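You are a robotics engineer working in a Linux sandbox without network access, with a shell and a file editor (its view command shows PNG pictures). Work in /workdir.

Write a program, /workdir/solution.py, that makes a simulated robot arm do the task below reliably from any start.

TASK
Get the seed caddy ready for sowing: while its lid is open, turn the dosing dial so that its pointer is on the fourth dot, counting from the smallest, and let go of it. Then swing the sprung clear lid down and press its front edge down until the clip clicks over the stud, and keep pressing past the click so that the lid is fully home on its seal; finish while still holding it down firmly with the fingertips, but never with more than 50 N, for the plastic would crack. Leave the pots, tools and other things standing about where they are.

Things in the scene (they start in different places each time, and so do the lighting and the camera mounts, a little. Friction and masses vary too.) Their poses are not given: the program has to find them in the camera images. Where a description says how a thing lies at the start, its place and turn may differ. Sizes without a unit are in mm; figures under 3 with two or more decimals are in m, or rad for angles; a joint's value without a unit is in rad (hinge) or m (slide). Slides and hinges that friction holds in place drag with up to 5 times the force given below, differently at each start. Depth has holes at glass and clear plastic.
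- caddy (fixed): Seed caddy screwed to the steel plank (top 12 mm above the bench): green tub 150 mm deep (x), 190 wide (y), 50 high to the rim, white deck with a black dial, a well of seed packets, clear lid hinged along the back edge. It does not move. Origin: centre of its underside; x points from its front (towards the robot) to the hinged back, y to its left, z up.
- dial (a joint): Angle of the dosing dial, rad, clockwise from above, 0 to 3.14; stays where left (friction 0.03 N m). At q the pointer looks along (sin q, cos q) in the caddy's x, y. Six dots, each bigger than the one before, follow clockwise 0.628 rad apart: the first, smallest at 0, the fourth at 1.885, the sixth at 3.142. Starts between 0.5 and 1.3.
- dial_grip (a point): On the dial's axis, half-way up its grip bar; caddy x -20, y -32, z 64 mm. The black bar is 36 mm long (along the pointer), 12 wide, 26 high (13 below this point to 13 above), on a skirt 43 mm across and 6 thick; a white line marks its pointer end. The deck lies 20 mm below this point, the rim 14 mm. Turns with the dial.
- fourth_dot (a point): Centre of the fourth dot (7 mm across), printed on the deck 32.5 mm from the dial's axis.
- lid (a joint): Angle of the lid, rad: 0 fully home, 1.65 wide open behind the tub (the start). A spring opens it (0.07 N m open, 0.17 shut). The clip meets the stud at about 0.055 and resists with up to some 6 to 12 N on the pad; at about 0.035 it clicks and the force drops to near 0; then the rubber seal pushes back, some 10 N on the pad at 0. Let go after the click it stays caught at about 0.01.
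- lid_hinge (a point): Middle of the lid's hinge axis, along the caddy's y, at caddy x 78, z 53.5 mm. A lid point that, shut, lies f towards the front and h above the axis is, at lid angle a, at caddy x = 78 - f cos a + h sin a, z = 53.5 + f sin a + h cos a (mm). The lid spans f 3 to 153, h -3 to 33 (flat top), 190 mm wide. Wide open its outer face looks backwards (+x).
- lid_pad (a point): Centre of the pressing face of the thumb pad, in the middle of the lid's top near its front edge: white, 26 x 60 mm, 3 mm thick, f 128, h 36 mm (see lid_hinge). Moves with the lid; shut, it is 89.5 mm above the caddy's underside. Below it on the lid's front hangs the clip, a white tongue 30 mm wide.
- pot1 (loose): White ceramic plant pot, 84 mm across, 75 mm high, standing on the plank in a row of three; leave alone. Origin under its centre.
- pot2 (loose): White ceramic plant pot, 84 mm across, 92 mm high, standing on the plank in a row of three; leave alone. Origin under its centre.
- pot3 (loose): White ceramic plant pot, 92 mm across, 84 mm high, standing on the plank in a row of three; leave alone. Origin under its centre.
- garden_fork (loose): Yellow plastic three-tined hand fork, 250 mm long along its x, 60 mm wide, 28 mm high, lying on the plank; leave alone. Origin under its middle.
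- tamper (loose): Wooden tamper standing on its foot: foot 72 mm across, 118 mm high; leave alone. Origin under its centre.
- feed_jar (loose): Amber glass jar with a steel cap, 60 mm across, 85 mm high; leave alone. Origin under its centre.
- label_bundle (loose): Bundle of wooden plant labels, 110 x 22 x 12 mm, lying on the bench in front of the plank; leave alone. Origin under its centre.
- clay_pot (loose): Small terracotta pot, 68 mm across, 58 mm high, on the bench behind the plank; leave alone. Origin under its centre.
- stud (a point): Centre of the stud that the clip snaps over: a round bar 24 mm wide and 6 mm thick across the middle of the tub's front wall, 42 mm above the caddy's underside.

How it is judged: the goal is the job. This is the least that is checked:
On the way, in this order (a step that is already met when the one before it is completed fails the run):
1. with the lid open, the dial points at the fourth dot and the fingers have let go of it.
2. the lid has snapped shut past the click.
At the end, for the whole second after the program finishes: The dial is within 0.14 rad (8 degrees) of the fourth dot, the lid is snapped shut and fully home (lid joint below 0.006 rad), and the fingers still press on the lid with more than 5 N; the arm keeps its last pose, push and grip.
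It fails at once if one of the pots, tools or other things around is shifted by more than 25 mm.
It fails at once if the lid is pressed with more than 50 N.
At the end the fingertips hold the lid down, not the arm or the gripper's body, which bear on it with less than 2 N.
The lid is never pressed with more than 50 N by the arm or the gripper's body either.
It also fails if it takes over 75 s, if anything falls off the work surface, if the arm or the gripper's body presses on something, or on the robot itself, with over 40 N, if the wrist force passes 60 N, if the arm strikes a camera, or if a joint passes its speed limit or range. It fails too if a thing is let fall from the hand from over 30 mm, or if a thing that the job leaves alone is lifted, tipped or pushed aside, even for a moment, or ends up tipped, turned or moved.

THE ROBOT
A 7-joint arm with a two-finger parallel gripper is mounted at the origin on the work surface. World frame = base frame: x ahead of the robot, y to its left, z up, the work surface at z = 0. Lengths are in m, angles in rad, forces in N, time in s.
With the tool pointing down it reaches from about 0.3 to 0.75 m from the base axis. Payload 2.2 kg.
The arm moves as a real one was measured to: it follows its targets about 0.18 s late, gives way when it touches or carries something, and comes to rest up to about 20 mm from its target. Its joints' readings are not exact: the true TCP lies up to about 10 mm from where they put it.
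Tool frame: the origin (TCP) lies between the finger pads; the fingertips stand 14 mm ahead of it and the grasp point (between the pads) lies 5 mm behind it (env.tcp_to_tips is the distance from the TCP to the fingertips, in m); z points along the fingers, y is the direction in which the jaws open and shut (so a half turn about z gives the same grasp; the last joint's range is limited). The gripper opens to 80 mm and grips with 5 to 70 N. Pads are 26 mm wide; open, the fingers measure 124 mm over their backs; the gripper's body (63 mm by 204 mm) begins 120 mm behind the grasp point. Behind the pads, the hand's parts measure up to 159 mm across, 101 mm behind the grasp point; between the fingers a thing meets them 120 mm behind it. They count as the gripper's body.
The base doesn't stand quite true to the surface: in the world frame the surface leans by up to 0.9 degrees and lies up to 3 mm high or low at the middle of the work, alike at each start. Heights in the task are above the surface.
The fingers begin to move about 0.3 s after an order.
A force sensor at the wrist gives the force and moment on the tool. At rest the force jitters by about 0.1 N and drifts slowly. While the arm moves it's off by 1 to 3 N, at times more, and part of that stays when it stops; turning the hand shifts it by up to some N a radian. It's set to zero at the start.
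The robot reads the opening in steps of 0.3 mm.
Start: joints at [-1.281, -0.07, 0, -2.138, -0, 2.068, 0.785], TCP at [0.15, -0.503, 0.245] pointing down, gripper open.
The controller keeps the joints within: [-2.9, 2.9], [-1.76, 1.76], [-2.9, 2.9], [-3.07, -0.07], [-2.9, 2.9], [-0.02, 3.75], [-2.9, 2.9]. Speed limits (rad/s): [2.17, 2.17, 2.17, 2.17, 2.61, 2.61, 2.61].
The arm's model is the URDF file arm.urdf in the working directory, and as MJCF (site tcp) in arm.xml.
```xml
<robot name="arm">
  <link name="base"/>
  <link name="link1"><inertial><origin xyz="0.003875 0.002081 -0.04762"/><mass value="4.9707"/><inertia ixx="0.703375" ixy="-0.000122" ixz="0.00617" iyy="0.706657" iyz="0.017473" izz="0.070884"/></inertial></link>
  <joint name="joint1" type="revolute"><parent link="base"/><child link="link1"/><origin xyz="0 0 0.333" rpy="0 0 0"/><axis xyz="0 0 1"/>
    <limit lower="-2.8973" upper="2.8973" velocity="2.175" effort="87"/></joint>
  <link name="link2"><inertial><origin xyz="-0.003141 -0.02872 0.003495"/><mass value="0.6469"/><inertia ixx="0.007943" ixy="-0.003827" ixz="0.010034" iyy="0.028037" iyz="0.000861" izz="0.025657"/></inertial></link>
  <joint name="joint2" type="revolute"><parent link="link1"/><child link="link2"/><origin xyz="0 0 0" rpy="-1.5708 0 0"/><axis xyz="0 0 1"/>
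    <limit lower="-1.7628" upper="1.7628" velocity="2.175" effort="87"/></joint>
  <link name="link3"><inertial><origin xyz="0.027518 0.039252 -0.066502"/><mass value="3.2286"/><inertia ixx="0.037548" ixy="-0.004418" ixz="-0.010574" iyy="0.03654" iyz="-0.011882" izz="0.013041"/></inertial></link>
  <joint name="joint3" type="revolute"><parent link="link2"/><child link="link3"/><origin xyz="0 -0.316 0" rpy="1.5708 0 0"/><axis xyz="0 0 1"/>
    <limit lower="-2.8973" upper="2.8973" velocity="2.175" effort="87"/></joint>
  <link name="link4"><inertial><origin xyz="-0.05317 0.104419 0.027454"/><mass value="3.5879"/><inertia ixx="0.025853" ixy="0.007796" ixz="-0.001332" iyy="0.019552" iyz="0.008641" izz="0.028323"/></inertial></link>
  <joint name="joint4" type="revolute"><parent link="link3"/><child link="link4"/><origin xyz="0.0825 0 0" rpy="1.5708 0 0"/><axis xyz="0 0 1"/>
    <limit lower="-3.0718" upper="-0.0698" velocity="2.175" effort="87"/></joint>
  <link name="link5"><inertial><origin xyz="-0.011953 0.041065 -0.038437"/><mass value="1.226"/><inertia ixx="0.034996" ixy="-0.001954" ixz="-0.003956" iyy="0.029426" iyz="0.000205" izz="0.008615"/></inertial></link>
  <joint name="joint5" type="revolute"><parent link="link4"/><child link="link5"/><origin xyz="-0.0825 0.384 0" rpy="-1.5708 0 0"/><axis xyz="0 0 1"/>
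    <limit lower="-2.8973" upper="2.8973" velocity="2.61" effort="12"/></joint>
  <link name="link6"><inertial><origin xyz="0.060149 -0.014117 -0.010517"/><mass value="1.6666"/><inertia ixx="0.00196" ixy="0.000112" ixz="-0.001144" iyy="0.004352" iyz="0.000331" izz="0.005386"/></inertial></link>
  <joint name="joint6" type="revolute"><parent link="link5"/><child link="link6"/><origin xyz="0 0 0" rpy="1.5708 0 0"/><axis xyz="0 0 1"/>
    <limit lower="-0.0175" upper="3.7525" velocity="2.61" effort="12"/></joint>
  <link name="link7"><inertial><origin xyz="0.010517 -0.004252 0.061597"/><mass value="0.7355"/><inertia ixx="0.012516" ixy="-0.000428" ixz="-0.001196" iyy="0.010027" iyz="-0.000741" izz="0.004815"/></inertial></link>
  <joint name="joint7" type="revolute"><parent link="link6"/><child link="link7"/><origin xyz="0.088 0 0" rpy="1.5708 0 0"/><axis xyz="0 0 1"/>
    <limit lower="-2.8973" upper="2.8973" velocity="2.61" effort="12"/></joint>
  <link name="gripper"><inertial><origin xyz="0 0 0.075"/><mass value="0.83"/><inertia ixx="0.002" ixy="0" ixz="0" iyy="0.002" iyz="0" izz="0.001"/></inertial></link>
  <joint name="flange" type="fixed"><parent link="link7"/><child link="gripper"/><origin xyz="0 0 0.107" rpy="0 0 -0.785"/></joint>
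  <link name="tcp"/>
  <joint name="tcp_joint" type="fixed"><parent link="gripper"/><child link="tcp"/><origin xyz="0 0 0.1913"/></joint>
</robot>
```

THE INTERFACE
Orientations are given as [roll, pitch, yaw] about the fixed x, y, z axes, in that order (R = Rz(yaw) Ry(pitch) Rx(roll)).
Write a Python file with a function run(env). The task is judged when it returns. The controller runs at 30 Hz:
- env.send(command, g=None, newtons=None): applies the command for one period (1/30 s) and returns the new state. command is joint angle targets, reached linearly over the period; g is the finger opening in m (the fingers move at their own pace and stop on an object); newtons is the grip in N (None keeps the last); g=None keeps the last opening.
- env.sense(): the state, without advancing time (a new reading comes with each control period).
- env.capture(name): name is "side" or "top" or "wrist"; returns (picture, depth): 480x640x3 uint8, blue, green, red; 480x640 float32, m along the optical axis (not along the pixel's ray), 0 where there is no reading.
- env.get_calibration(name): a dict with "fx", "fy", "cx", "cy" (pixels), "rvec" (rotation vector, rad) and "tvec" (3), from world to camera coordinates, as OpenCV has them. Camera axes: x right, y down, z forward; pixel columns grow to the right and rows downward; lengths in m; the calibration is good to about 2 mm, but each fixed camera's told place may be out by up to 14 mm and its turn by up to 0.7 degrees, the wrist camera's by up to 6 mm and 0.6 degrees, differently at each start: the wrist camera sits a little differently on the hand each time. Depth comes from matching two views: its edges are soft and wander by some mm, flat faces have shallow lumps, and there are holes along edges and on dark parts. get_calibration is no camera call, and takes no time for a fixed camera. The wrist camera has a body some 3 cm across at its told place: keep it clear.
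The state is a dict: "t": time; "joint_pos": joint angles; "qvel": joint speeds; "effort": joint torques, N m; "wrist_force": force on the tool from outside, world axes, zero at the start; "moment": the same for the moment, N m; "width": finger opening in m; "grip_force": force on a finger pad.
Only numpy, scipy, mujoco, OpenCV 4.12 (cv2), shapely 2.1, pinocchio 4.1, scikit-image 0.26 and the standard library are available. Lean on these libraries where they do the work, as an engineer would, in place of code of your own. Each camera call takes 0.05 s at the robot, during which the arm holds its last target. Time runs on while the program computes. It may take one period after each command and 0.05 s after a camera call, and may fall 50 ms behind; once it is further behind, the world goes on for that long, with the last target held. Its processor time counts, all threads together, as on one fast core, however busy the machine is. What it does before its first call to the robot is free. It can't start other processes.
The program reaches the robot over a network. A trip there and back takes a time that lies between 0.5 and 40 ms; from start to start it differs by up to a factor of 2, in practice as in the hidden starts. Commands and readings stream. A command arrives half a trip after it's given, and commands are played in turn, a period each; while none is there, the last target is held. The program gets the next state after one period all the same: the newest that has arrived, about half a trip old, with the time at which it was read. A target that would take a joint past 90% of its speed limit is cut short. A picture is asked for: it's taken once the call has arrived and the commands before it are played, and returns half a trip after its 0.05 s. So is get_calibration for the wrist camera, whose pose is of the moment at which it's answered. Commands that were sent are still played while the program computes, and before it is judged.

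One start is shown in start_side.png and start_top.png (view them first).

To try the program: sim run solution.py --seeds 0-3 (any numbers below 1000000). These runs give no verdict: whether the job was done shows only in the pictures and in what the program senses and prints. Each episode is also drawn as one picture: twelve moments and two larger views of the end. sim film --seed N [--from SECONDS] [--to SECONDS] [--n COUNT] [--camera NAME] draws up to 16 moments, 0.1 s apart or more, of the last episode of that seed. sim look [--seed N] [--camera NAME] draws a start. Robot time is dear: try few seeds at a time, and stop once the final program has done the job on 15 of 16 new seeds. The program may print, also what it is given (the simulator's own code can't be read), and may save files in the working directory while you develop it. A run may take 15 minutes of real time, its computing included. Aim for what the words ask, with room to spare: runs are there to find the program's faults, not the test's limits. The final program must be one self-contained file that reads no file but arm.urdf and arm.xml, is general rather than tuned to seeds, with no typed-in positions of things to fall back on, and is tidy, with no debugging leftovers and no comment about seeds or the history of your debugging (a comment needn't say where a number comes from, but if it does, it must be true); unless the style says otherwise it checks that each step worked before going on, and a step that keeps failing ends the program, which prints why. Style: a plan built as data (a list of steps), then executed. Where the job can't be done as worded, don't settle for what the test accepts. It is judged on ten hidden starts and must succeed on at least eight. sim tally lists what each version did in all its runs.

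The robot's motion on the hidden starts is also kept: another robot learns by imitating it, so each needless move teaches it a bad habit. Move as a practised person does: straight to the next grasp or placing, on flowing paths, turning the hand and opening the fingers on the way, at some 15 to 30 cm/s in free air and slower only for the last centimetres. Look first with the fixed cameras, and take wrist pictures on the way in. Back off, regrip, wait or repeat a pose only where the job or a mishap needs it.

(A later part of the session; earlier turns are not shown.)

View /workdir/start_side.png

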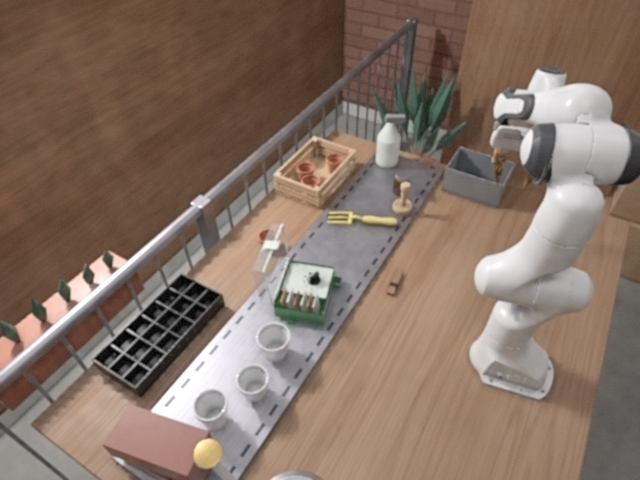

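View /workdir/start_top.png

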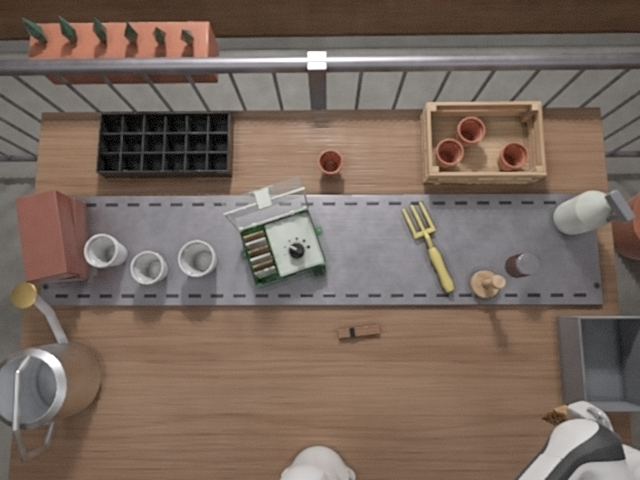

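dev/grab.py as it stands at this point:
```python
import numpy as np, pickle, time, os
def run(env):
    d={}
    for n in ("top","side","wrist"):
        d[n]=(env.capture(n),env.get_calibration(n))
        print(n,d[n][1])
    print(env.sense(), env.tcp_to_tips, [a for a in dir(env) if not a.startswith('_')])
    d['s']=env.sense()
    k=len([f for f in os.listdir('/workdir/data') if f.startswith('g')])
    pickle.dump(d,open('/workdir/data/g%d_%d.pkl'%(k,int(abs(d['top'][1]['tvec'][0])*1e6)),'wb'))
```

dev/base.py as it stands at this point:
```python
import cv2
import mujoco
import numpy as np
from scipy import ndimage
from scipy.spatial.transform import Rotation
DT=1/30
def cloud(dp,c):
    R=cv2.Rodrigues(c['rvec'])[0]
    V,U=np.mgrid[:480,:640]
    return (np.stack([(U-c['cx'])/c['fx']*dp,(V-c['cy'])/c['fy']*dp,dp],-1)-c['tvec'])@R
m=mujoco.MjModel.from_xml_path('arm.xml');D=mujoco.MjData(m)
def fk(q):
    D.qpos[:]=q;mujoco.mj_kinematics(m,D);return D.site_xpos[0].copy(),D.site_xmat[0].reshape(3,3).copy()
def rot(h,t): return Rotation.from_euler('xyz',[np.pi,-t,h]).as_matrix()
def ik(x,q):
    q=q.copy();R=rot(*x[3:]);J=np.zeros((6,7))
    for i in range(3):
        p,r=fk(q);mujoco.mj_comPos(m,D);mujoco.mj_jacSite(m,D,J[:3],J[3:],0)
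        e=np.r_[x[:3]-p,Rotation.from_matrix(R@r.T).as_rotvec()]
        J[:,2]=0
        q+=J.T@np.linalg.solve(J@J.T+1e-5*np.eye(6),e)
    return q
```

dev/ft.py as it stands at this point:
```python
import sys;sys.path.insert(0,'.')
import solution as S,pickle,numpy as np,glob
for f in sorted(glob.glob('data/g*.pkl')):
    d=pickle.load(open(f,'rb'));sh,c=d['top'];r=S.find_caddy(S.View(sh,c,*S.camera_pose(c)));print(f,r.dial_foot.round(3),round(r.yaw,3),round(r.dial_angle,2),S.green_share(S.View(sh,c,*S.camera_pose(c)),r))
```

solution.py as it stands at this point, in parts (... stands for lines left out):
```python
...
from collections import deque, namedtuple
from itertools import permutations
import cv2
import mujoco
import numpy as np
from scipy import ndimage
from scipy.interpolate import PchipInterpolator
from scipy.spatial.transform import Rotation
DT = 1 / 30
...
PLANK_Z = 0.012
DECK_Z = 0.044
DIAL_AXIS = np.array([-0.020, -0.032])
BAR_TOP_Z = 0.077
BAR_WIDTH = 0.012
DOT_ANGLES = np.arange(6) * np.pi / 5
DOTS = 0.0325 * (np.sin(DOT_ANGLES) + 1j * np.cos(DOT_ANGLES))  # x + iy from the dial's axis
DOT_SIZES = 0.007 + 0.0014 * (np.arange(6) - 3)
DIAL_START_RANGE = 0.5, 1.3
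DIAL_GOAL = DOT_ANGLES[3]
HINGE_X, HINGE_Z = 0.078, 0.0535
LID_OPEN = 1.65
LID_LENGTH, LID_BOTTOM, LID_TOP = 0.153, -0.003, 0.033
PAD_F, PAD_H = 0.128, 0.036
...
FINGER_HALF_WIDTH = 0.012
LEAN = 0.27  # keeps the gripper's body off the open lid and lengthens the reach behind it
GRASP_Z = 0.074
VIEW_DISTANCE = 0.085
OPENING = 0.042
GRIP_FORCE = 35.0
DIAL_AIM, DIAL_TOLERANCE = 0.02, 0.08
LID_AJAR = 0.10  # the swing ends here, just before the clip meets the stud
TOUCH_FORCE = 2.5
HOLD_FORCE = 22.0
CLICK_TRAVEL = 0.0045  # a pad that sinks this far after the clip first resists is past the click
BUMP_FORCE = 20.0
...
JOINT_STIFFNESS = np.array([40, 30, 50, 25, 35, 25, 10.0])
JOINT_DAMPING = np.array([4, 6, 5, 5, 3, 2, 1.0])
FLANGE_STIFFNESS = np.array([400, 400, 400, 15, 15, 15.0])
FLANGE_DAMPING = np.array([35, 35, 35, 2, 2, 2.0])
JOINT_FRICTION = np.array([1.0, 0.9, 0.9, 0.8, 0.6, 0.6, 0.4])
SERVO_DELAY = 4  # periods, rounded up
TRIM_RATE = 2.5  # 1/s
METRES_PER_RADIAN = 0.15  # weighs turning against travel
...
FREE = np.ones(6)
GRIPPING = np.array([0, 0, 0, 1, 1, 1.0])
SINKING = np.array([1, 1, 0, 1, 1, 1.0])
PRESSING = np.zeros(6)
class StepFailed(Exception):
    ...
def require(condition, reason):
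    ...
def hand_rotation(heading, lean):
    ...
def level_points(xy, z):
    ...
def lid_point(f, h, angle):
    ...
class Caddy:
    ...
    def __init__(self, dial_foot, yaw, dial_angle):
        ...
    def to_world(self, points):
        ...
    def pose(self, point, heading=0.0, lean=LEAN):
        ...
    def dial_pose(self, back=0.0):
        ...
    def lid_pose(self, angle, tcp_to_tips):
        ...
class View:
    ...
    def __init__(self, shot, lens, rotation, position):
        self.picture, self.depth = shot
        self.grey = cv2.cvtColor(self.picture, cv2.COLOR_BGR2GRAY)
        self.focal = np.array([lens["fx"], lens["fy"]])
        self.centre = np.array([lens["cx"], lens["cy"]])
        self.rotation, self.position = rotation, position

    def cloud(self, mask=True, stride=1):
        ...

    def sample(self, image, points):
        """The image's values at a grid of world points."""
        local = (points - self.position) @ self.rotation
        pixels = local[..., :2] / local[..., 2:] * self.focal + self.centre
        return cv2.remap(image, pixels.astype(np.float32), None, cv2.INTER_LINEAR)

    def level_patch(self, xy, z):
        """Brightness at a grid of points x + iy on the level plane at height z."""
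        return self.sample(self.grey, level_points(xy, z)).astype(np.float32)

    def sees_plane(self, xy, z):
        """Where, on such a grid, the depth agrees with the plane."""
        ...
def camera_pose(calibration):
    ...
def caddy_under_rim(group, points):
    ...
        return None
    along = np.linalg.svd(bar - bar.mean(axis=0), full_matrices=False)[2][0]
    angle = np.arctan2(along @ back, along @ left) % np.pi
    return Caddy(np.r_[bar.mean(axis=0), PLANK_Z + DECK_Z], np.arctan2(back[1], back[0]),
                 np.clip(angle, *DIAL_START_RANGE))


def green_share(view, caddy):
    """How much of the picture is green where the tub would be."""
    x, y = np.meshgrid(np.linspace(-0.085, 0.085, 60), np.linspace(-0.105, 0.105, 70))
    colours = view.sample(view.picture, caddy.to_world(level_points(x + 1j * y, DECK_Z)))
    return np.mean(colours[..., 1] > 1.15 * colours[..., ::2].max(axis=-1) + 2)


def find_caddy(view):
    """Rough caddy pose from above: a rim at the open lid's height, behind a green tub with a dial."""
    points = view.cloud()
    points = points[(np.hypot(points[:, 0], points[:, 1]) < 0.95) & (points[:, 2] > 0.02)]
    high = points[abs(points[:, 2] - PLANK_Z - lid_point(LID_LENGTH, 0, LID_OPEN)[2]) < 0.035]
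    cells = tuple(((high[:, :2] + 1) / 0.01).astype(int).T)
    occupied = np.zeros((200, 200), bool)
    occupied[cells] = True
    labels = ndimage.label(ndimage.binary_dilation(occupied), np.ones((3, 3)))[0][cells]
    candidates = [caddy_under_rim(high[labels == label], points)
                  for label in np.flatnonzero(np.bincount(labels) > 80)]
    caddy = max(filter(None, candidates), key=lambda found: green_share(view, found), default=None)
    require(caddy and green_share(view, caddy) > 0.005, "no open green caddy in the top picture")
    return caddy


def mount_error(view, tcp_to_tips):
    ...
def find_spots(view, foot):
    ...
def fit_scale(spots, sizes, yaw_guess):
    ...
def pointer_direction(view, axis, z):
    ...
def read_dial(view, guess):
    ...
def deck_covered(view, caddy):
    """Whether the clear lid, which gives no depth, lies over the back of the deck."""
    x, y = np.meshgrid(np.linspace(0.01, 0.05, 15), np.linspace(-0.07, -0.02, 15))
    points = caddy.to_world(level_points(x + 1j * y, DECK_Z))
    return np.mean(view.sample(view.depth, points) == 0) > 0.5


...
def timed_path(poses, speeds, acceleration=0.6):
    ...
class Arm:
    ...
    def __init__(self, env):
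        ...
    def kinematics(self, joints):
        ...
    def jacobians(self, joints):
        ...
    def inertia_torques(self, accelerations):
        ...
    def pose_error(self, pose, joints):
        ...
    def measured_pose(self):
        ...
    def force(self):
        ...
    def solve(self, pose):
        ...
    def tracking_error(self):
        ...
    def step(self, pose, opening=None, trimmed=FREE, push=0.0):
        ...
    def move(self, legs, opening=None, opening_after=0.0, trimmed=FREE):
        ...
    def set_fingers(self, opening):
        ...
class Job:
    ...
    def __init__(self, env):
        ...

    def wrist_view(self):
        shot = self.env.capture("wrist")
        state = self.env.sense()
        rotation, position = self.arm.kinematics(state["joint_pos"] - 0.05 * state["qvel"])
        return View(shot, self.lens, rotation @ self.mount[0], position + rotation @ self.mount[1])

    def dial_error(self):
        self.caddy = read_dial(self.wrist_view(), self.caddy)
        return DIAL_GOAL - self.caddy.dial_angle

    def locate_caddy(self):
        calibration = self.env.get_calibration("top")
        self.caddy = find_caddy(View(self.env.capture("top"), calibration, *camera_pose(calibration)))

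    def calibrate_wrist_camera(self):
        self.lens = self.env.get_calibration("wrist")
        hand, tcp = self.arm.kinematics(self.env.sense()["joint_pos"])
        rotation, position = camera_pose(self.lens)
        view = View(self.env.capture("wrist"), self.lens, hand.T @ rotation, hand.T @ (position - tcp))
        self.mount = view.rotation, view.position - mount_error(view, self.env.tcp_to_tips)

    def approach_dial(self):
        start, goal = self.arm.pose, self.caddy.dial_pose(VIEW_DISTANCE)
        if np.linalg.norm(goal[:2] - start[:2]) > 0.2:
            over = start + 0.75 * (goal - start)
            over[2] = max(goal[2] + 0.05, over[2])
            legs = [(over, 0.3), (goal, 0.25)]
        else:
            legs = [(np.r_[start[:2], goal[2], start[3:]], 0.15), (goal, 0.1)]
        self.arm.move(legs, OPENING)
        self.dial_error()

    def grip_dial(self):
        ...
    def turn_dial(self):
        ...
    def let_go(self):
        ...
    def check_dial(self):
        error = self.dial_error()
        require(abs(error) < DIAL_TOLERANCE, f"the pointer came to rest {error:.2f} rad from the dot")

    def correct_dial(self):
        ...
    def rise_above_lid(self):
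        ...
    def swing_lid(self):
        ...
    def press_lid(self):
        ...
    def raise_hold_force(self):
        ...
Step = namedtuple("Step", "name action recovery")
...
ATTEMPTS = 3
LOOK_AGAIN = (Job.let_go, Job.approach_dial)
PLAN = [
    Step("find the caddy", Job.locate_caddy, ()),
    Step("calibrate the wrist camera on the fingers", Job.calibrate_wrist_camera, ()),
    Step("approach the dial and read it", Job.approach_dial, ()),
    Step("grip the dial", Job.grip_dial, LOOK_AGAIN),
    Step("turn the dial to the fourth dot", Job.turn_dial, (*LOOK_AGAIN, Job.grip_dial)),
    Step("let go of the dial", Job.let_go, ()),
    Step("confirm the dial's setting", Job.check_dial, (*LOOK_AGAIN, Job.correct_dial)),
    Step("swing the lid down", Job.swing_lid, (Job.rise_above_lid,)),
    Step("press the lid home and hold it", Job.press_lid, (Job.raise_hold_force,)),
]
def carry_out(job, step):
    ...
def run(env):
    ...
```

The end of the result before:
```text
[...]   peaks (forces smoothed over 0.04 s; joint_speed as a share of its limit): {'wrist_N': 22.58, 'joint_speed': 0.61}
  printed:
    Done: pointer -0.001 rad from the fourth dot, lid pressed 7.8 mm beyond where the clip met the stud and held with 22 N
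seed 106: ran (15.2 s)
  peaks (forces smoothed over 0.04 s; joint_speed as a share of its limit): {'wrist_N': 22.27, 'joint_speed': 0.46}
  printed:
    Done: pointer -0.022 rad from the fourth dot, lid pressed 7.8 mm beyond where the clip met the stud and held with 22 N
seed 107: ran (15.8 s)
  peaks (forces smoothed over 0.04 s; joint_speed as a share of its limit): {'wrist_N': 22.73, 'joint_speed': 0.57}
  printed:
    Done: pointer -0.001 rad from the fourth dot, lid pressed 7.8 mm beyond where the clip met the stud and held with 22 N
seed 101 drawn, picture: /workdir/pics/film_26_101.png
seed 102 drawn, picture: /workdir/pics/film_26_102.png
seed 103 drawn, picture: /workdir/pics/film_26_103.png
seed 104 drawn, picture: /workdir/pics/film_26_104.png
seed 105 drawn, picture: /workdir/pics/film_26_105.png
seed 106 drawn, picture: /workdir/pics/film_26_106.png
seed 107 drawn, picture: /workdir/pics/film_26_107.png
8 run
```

```bash
cd /workdir; sim run dev/grab.py --seeds 100 >/dev/null; cat > dev/dbg.py <<'E'
import sys;sys.path.insert(0,'.')
import solution as S,pickle,numpy as np,glob,cv2
from base import cloud
d=pickle.load(open(glob.glob('data/g6*')[0],'rb'));sh,c=d['top']
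o=S.caddy_under_rim
def f(g,p):
    r=o(g,p);cl=np.median(g,0);print(len(g),cl,np.ptp(g,axis=0),((abs(g[:,2]-cl[2])<.012)&(np.linalg.norm(g-cl,axis=1)>.045)).sum(),r and (r.dial_foot,S.green_share(v,r)));return r
S.caddy_under_rim=f
v=S.View(sh,c,*S.camera_pose(c))
try:S.find_caddy(v)
except Exception as e:print(e)
z=cv2.applyColorMap(np.clip(cloud(sh[1],c)[...,2]/0.3*255,0,255).astype('u1'),cv2.COLORMAP_JET); z[sh[1]==0]=0
cv2.imwrite('pics/w.png',cv2.resize(np.hstack([a[130:330,190:440] for a in(sh[0],z)]),None,fx=3,fy=3,interpolation=0))
E
python3 dev/dbg.py
```

View /workdir/pics/w.png

```text
333 [0.44738289 0.63931573 0.20159586] [0.05600555 0.04296829 0.02496518] 0 None
322 [ 0.63937129 -0.6964112   0.21581936] [0.05284401 0.04847668 0.05252349] 0 None
390 [0.66920226 0.0049045  0.21830506] [0.05163311 0.18843192 0.04277352] 78 (array([ 0.55286712, -0.00382233,  0.056     ]), np.float64(0.0035714285714285713))
no open green caddy in the top picture
```

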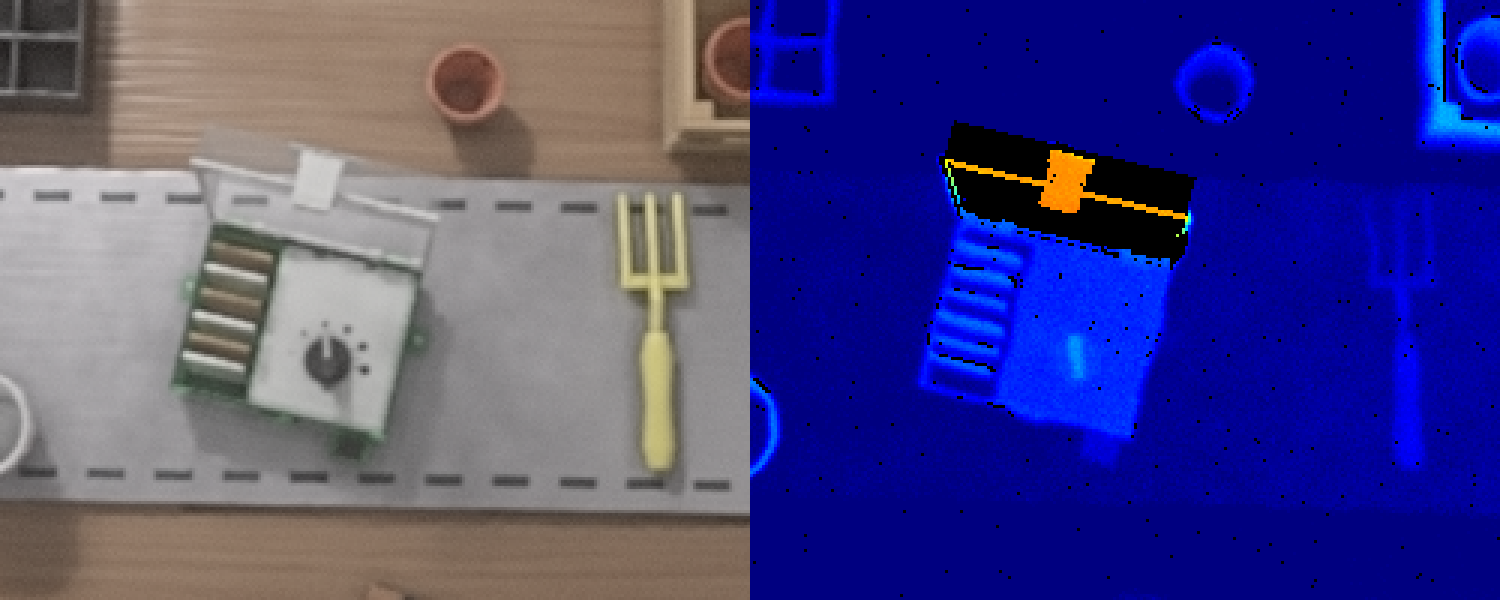

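```bash
cd /workdir; python3 - <<'E'
s=open('solution.py').read()
def rep(a,b):
    global s
    assert s.count(a)==1,a
    s=s.replace(a,b)
s=s[:s.index("def green_share")]+'''def clear_share(view, caddy):
    """How much of the open lid's pane gives no depth, as clear plastic should."""
    pane = np.array([[lid_point(f, LID_TOP, LID_OPEN) + [0, y, 0] for y in np.linspace(-0.08, 0.08, 20)]
                     for f in np.linspace(0.02, LID_LENGTH, 20)])
    return np.mean(view.sample(view.depth, caddy.to_world(pane)) == 0)


'''+s[s.index("def find_caddy"):]
s=s.replace("green_share","clear_share")
rep('> 0.005, "no open green caddy in the top picture"','> 0.25, "no open caddy in the top picture"')
rep("a rim at the open lid's height, behind a green tub with a dial.","the rim of a clear, open lid, behind a deck with a dial.")
rep('''    def dial_error(self):
        self.caddy = read_dial(self.wrist_view(), self.caddy)
        return DIAL_GOAL - self.caddy.dial_angle
''','''    def look_at_dial(self):
        self.caddy = read_dial(self.wrist_view(), self.caddy)
''')
rep("        error = self.dial_error()\n","        self.look_at_dial()\n        error = DIAL_GOAL - self.caddy.dial_angle\n")
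rep("self.dial_error()","self.look_at_dial()")
rep('''    def approach_dial(self):
''','''    def approach_dial(self):
        """From afar the hand comes in high; from close by it first lifts clear of the bar."""
''')
open('solution.py','w').write(s)
E
sed -i 's/green_share/clear_share/' dev/ft.py; cat >> dev/ft.py <<'E'
    v=S.View(sh,c,*S.camera_pose(c));print('   can',S.clear_share(v,S.Caddy(np.r_[.256,.578,.056],1.568,0)))
E
python3 dev/ft.py
```

```text
data/g0_35133.pkl [0.558 0.018 0.056] 0.089 0.78 0.6025
   can 0.72
data/g1_5263.pkl [ 0.507 -0.071  0.056] -0.291 1.09 0.535
   can 0.165
data/g2_42882.pkl [ 0.495 -0.102  0.056] 0.056 0.67 0.675
   can 0.4025
data/g3_28263.pkl [0.581 0.014 0.056] -0.486 1.3 0.6025
   can 0.46
data/g4_28098.pkl [0.519 0.144 0.056] 0.077 0.62 0.5475
   can 0.475
data/g5_12484.pkl [0.538 0.064 0.056] -0.352 0.92 0.6075
   can 0.44
data/g6_69112.pkl [ 0.553 -0.004  0.056] -0.212 1.22 0.5375
   can 0.98
```

```bash
cd /workdir; python3 - <<'E'
s=open('solution.py').read()
def rep(a,b):
    global s
    assert s.count(a)==1,a
    s=s.replace(a,b)
rep("np.mean(view.sample(view.depth, caddy.to_world(pane)) == 0)","view.hole_share(caddy.to_world(pane))")
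rep("np.mean(view.sample(view.depth, points) == 0)","view.hole_share(points)")
rep('''    def level_patch(''','''    def hole_share(self, points):
        """The share of a grid of world points that are in the picture but have no depth."""
        return np.mean(self.sample(np.float32(self.depth == 0), points))

    def level_patch(''')
rep('''        self.picture, self.depth = shot
        self.grey = cv2.cvtColor(self.picture,''','''        picture, self.depth = shot
        self.grey = cv2.cvtColor(picture,''')
open('solution.py','w').write(s)
E
python3 dev/ft.py
```

```text
data/g0_35133.pkl [0.558 0.018 0.056] 0.089 0.78 0.70825195
   can 0.01545166
data/g1_5263.pkl [ 0.507 -0.071  0.056] -0.291 1.09 0.6706909
   can 0.0941333
data/g2_42882.pkl [ 0.495 -0.102  0.056] 0.056 0.67 0.7334839
   can 0.06184082
data/g3_28263.pkl [0.581 0.014 0.056] -0.486 1.3 0.7133032
   can 0.053591307
data/g4_28098.pkl [0.519 0.144 0.056] 0.077 0.62 0.6314038
   can 0.076257326
data/g5_12484.pkl [0.538 0.064 0.056] -0.352 0.92 0.70125
   can 0.050544433
data/g6_69112.pkl [ 0.553 -0.004  0.056] -0.212 1.22 0.64712644
   can 0.0
```

```bash
cd /workdir; sim run solution.py --seeds 200-207 | grep -v -e drawn -e printed | sed 's/(forces.*limit)//'
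```

```text
seed 200: ran (16.06 s)
  peaks : {'wrist_N': 22.95, 'joint_speed': 0.6}
    Done: pointer -0.000 rad from the fourth dot, lid pressed 7.7 mm beyond where the clip met the stud and held with 22 N
seed 201: ran (15.47 s)
  peaks : {'wrist_N': 22.7, 'joint_speed': 0.51}
    Done: pointer +0.008 rad from the fourth dot, lid pressed 7.8 mm beyond where the clip met the stud and held with 22 N
seed 202: ran (15.95 s)
  peaks : {'wrist_N': 22.53, 'joint_speed': 0.47}
    Done: pointer -0.015 rad from the fourth dot, lid pressed 7.7 mm beyond where the clip met the stud and held with 22 N
seed 203: ran (15.94 s)
  peaks : {'wrist_N': 22.34, 'joint_speed': 0.57}
    Done: pointer -0.001 rad from the fourth dot, lid pressed 7.8 mm beyond where the clip met the stud and held with 22 N
seed 204: ran (16.33 s)
  peaks : {'wrist_N': 22.77, 'joint_speed': 0.59}
    Done: pointer -0.021 rad from the fourth dot, lid pressed 7.8 mm beyond where the clip met the stud and held with 22 N
seed 205: ran (16.09 s)
  peaks : {'wrist_N': 22.87, 'joint_speed': 0.59}
    Done: pointer +0.002 rad from the fourth dot, lid pressed 7.8 mm beyond where the clip met the stud and held with 22 N
seed 206: ran (15.46 s)
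  peaks : {'wrist_N': 22.57, 'joint_speed': 0.56}
    Done: pointer -0.027 rad from the fourth dot, lid pressed 7.8 mm beyond where the clip met the stud and held with 21 N
seed 207: ran (15.62 s)
  peaks : {'wrist_N': 23.12, 'joint_speed': 0.57}
    Done: pointer +0.005 rad from the fourth dot, lid pressed 7.7 mm beyond where the clip met the stud and held with 22 N
8 run
```

```bash
cd /workdir; sim run solution.py --seeds 208-215 | grep -v -e drawn -e printed | sed 's/(forces.*limit)//'; python3 - <<'E'
import cv2,glob,numpy as np
I=[cv2.resize(cv2.imread(glob.glob('pics/film_*_%d.png'%s)[0])[675:],(800,300),interpolation=cv2.INTER_AREA) for s in range(200,216)]
for k in(0,1):cv2.imwrite('pics/end%d.png'%k,np.vstack([np.hstack(I[8*k+i:8*k+i+2]) for i in(0,2,4,6)]))
E
sim tally
```

View /workdir/pics/end0.png

View /workdir/pics/end1.png

```text
seed 208: ran (15.67 s)
  peaks : {'wrist_N': 22.3, 'joint_speed': 0.55}
    Done: pointer -0.007 rad from the fourth dot, lid pressed 7.8 mm beyond where the clip met the stud and held with 22 N
seed 209: ran (16.14 s)
  peaks : {'wrist_N': 22.43, 'joint_speed': 0.64}
    Done: pointer -0.031 rad from the fourth dot, lid pressed 8.0 mm beyond where the clip met the stud and held with 22 N
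seed 210: ran (16.54 s)
  peaks : {'wrist_N': 22.5, 'joint_speed': 0.49}
    Done: pointer -0.024 rad from the fourth dot, lid pressed 7.9 mm beyond where the clip met the stud and held with 22 N
seed 211: ran (16.17 s)
  peaks : {'wrist_N': 22.54, 'joint_speed': 0.57}
    Done: pointer +0.005 rad from the fourth dot, lid pressed 7.9 mm beyond where the clip met the stud and held with 22 N
seed 212: ran (15.87 s)
  peaks : {'wrist_N': 22.29, 'joint_speed': 0.51}
    Done: pointer -0.011 rad from the fourth dot, lid pressed 7.9 mm beyond where the clip met the stud and held with 22 N
seed 213: ran (15.92 s)
  peaks : {'wrist_N': 23.15, 'joint_speed': 0.55}
    Done: pointer +0.005 rad from the fourth dot, lid pressed 7.9 mm beyond where the clip met the stud and held with 22 N
seed 214: ran (15.76 s)
  peaks : {'wrist_N': 22.02, 'joint_speed': 0.57}
    Done: pointer -0.016 rad from the fourth dot, lid pressed 7.7 mm beyond where the clip met the stud and held with 22 N
seed 215: ran (15.82 s)
  peaks : {'wrist_N': 22.62, 'joint_speed': 0.52}
    Done: pointer -0.012 rad from the fourth dot, lid pressed 7.7 mm beyond where the clip met the stud and held with 22 N
8 run
version 1, dev/grab.py: 7 runs, on seeds 0-5,100; peak wrist force 0 N, highest fall 0 mm, largest shift of a thing to be left alone 0 mm
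version 2, dev/e1.py: 2 runs, on seeds 0-1; peak wrist force 1 N, highest fall 0 mm, largest shift of a thing to be left alone 0 mm
version 3, dev/t.py: 1 runs, on seeds 1; peak wrist force 6 N, highest fall 0 mm, largest shift of a thing to be left alone 0 mm
version 4, dev/t.py: 1 runs, on seeds 1; peak wrist force 25 N, highest fall 0 mm, largest shift of a thing to be left alone 0 mm
version 5, dev/t.py: 4 runs, on seeds 0,2-3,5; peak wrist force 34 N, highest fall 0 mm, largest shift of a thing to be left alone 0 mm
version 6, dev/t.py: 3 runs, on seeds 0,2,4; peak wrist force 23 N, highest fall 0 mm, largest shift of a thing to be left alone 0 mm
version 7, dev/t2.py: 1 runs, on seeds 6; peak wrist force 23 N, highest fall 0 mm, largest shift of a thing to be left alone 0 mm
version 8, solution.py: 8 runs, on seeds 100-107; peak wrist force 23 N, highest fall 0 mm, largest shift of a thing to be left alone 0 mm
version 9, solution.py as it stands: 16 runs, on seeds 200-215; peak wrist force 23 N, highest fall 0 mm, largest shift of a thing to be left alone 0 mm
```

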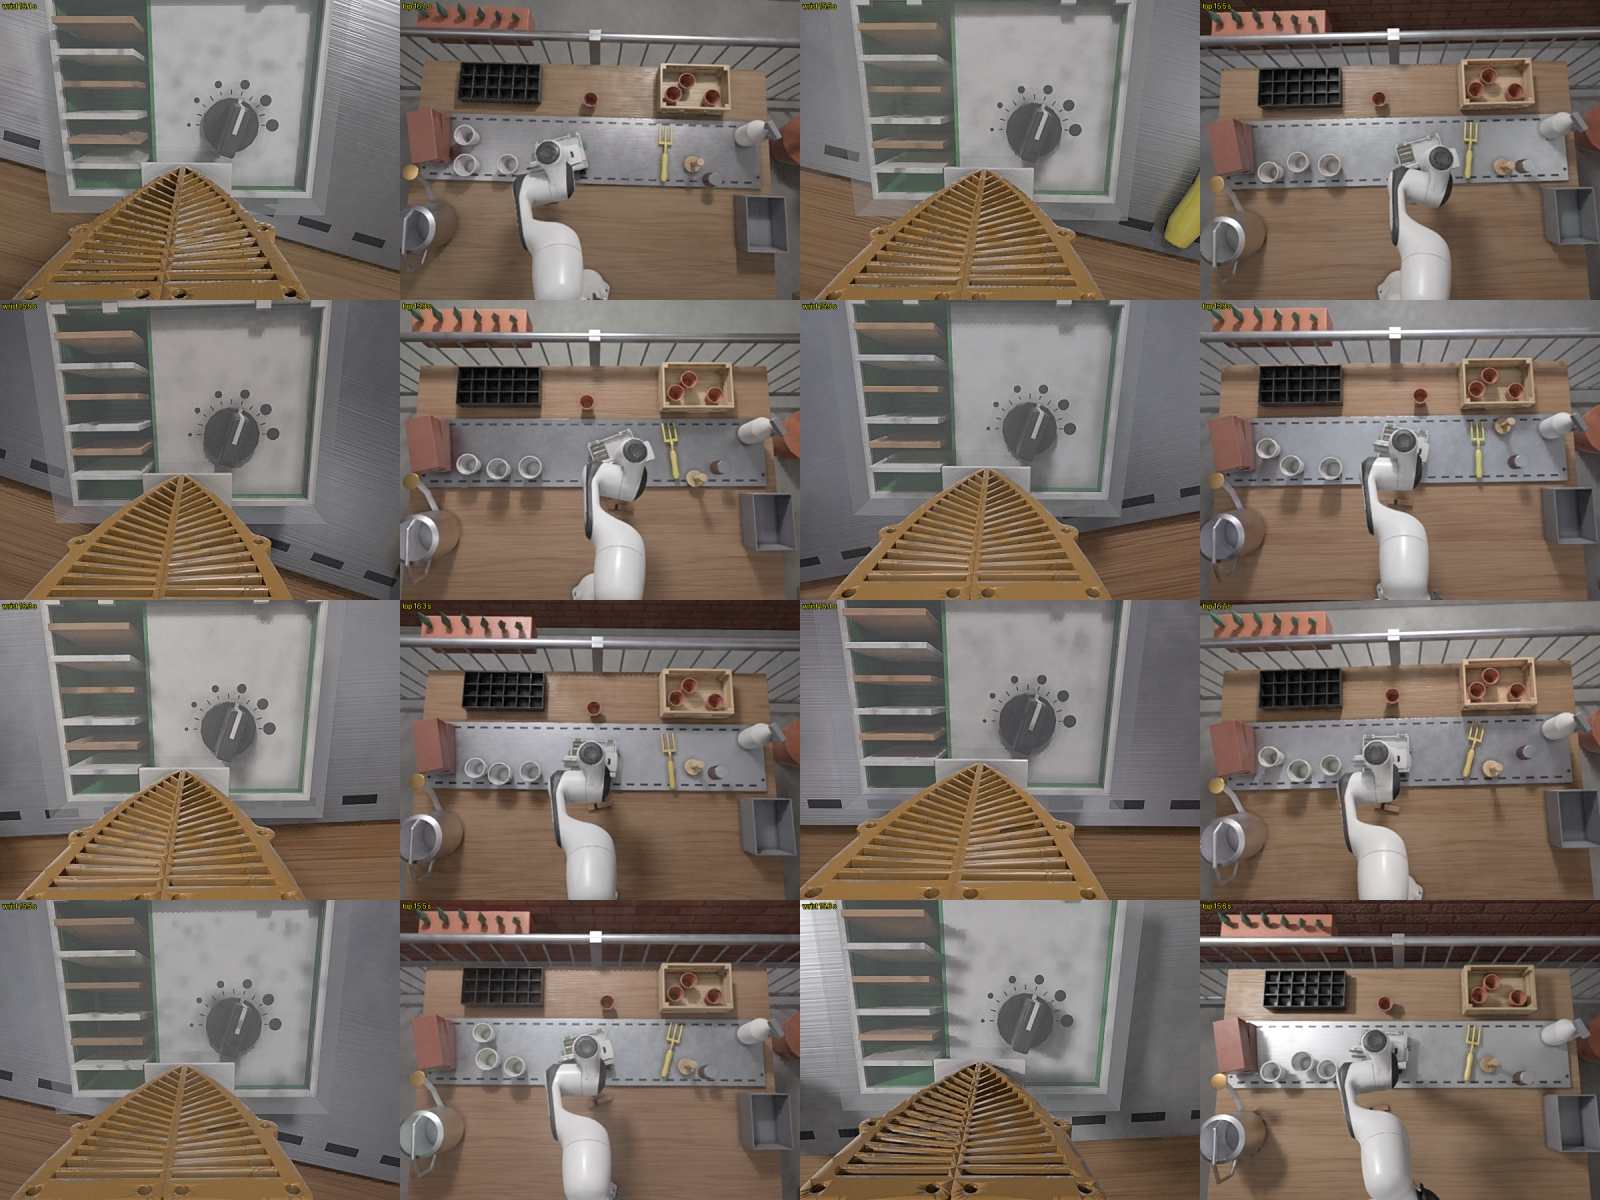

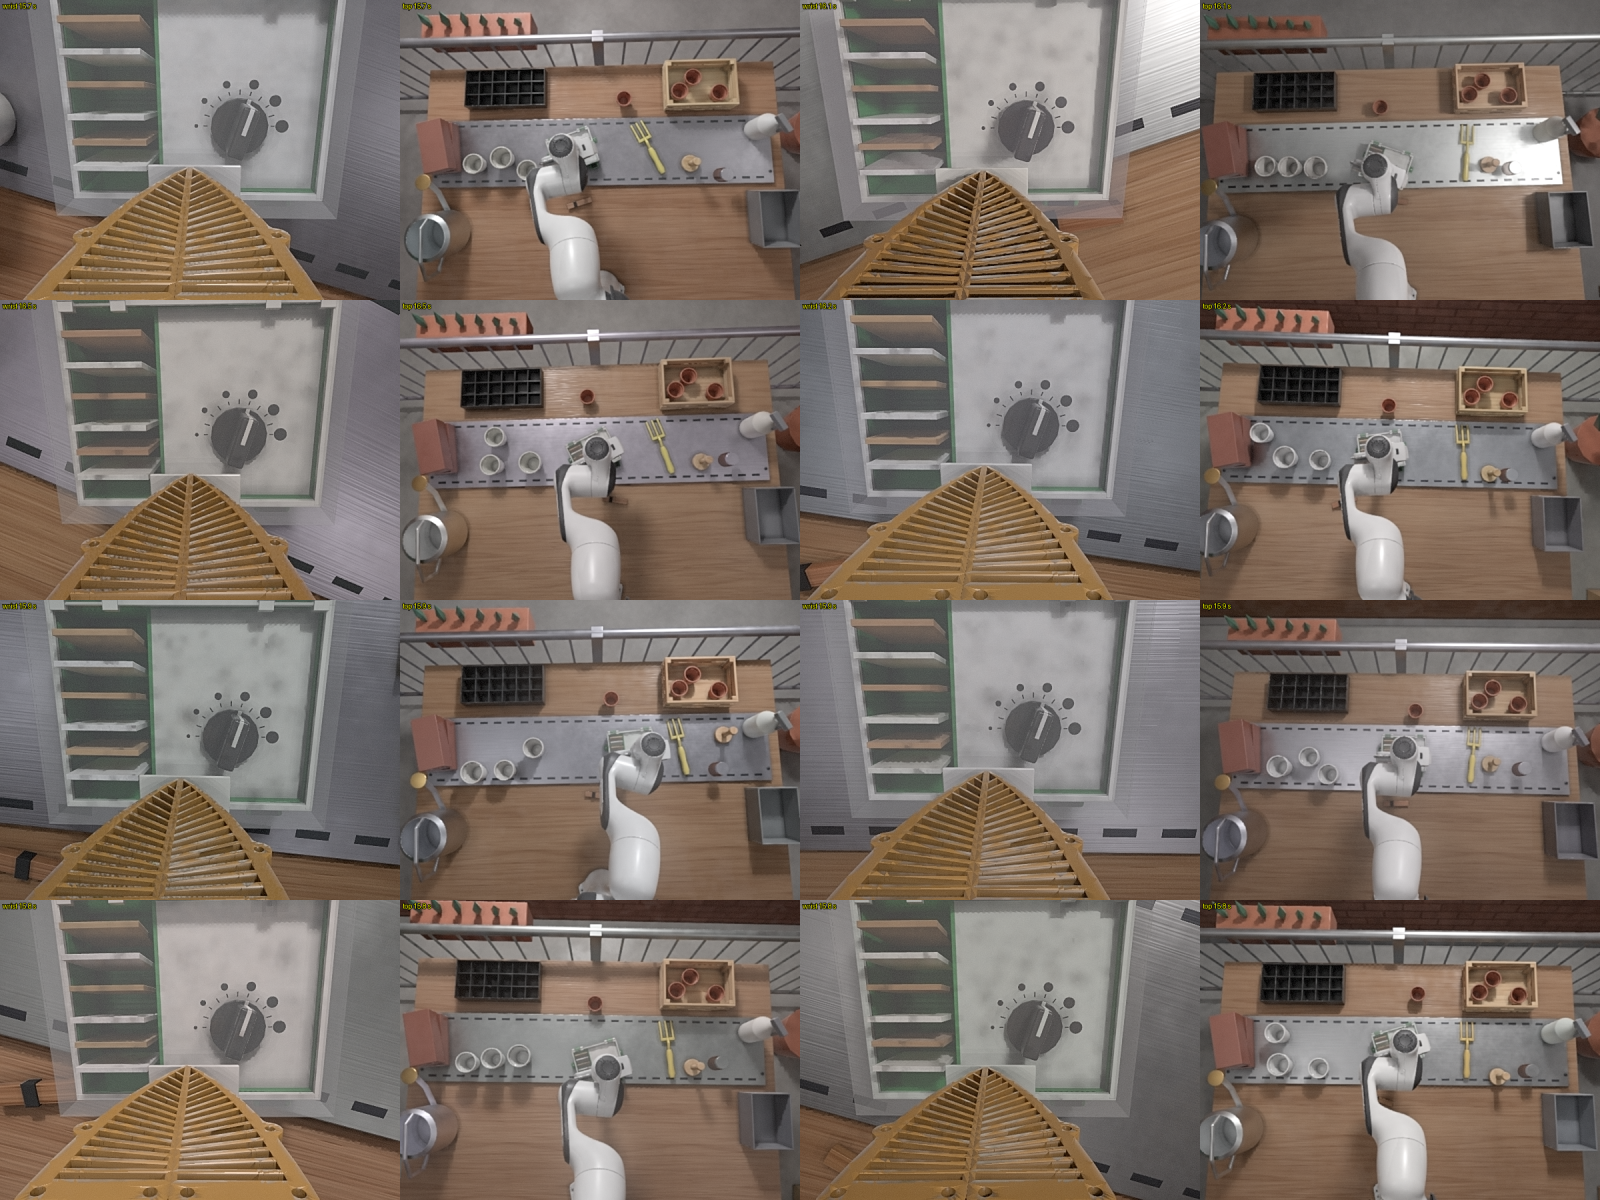

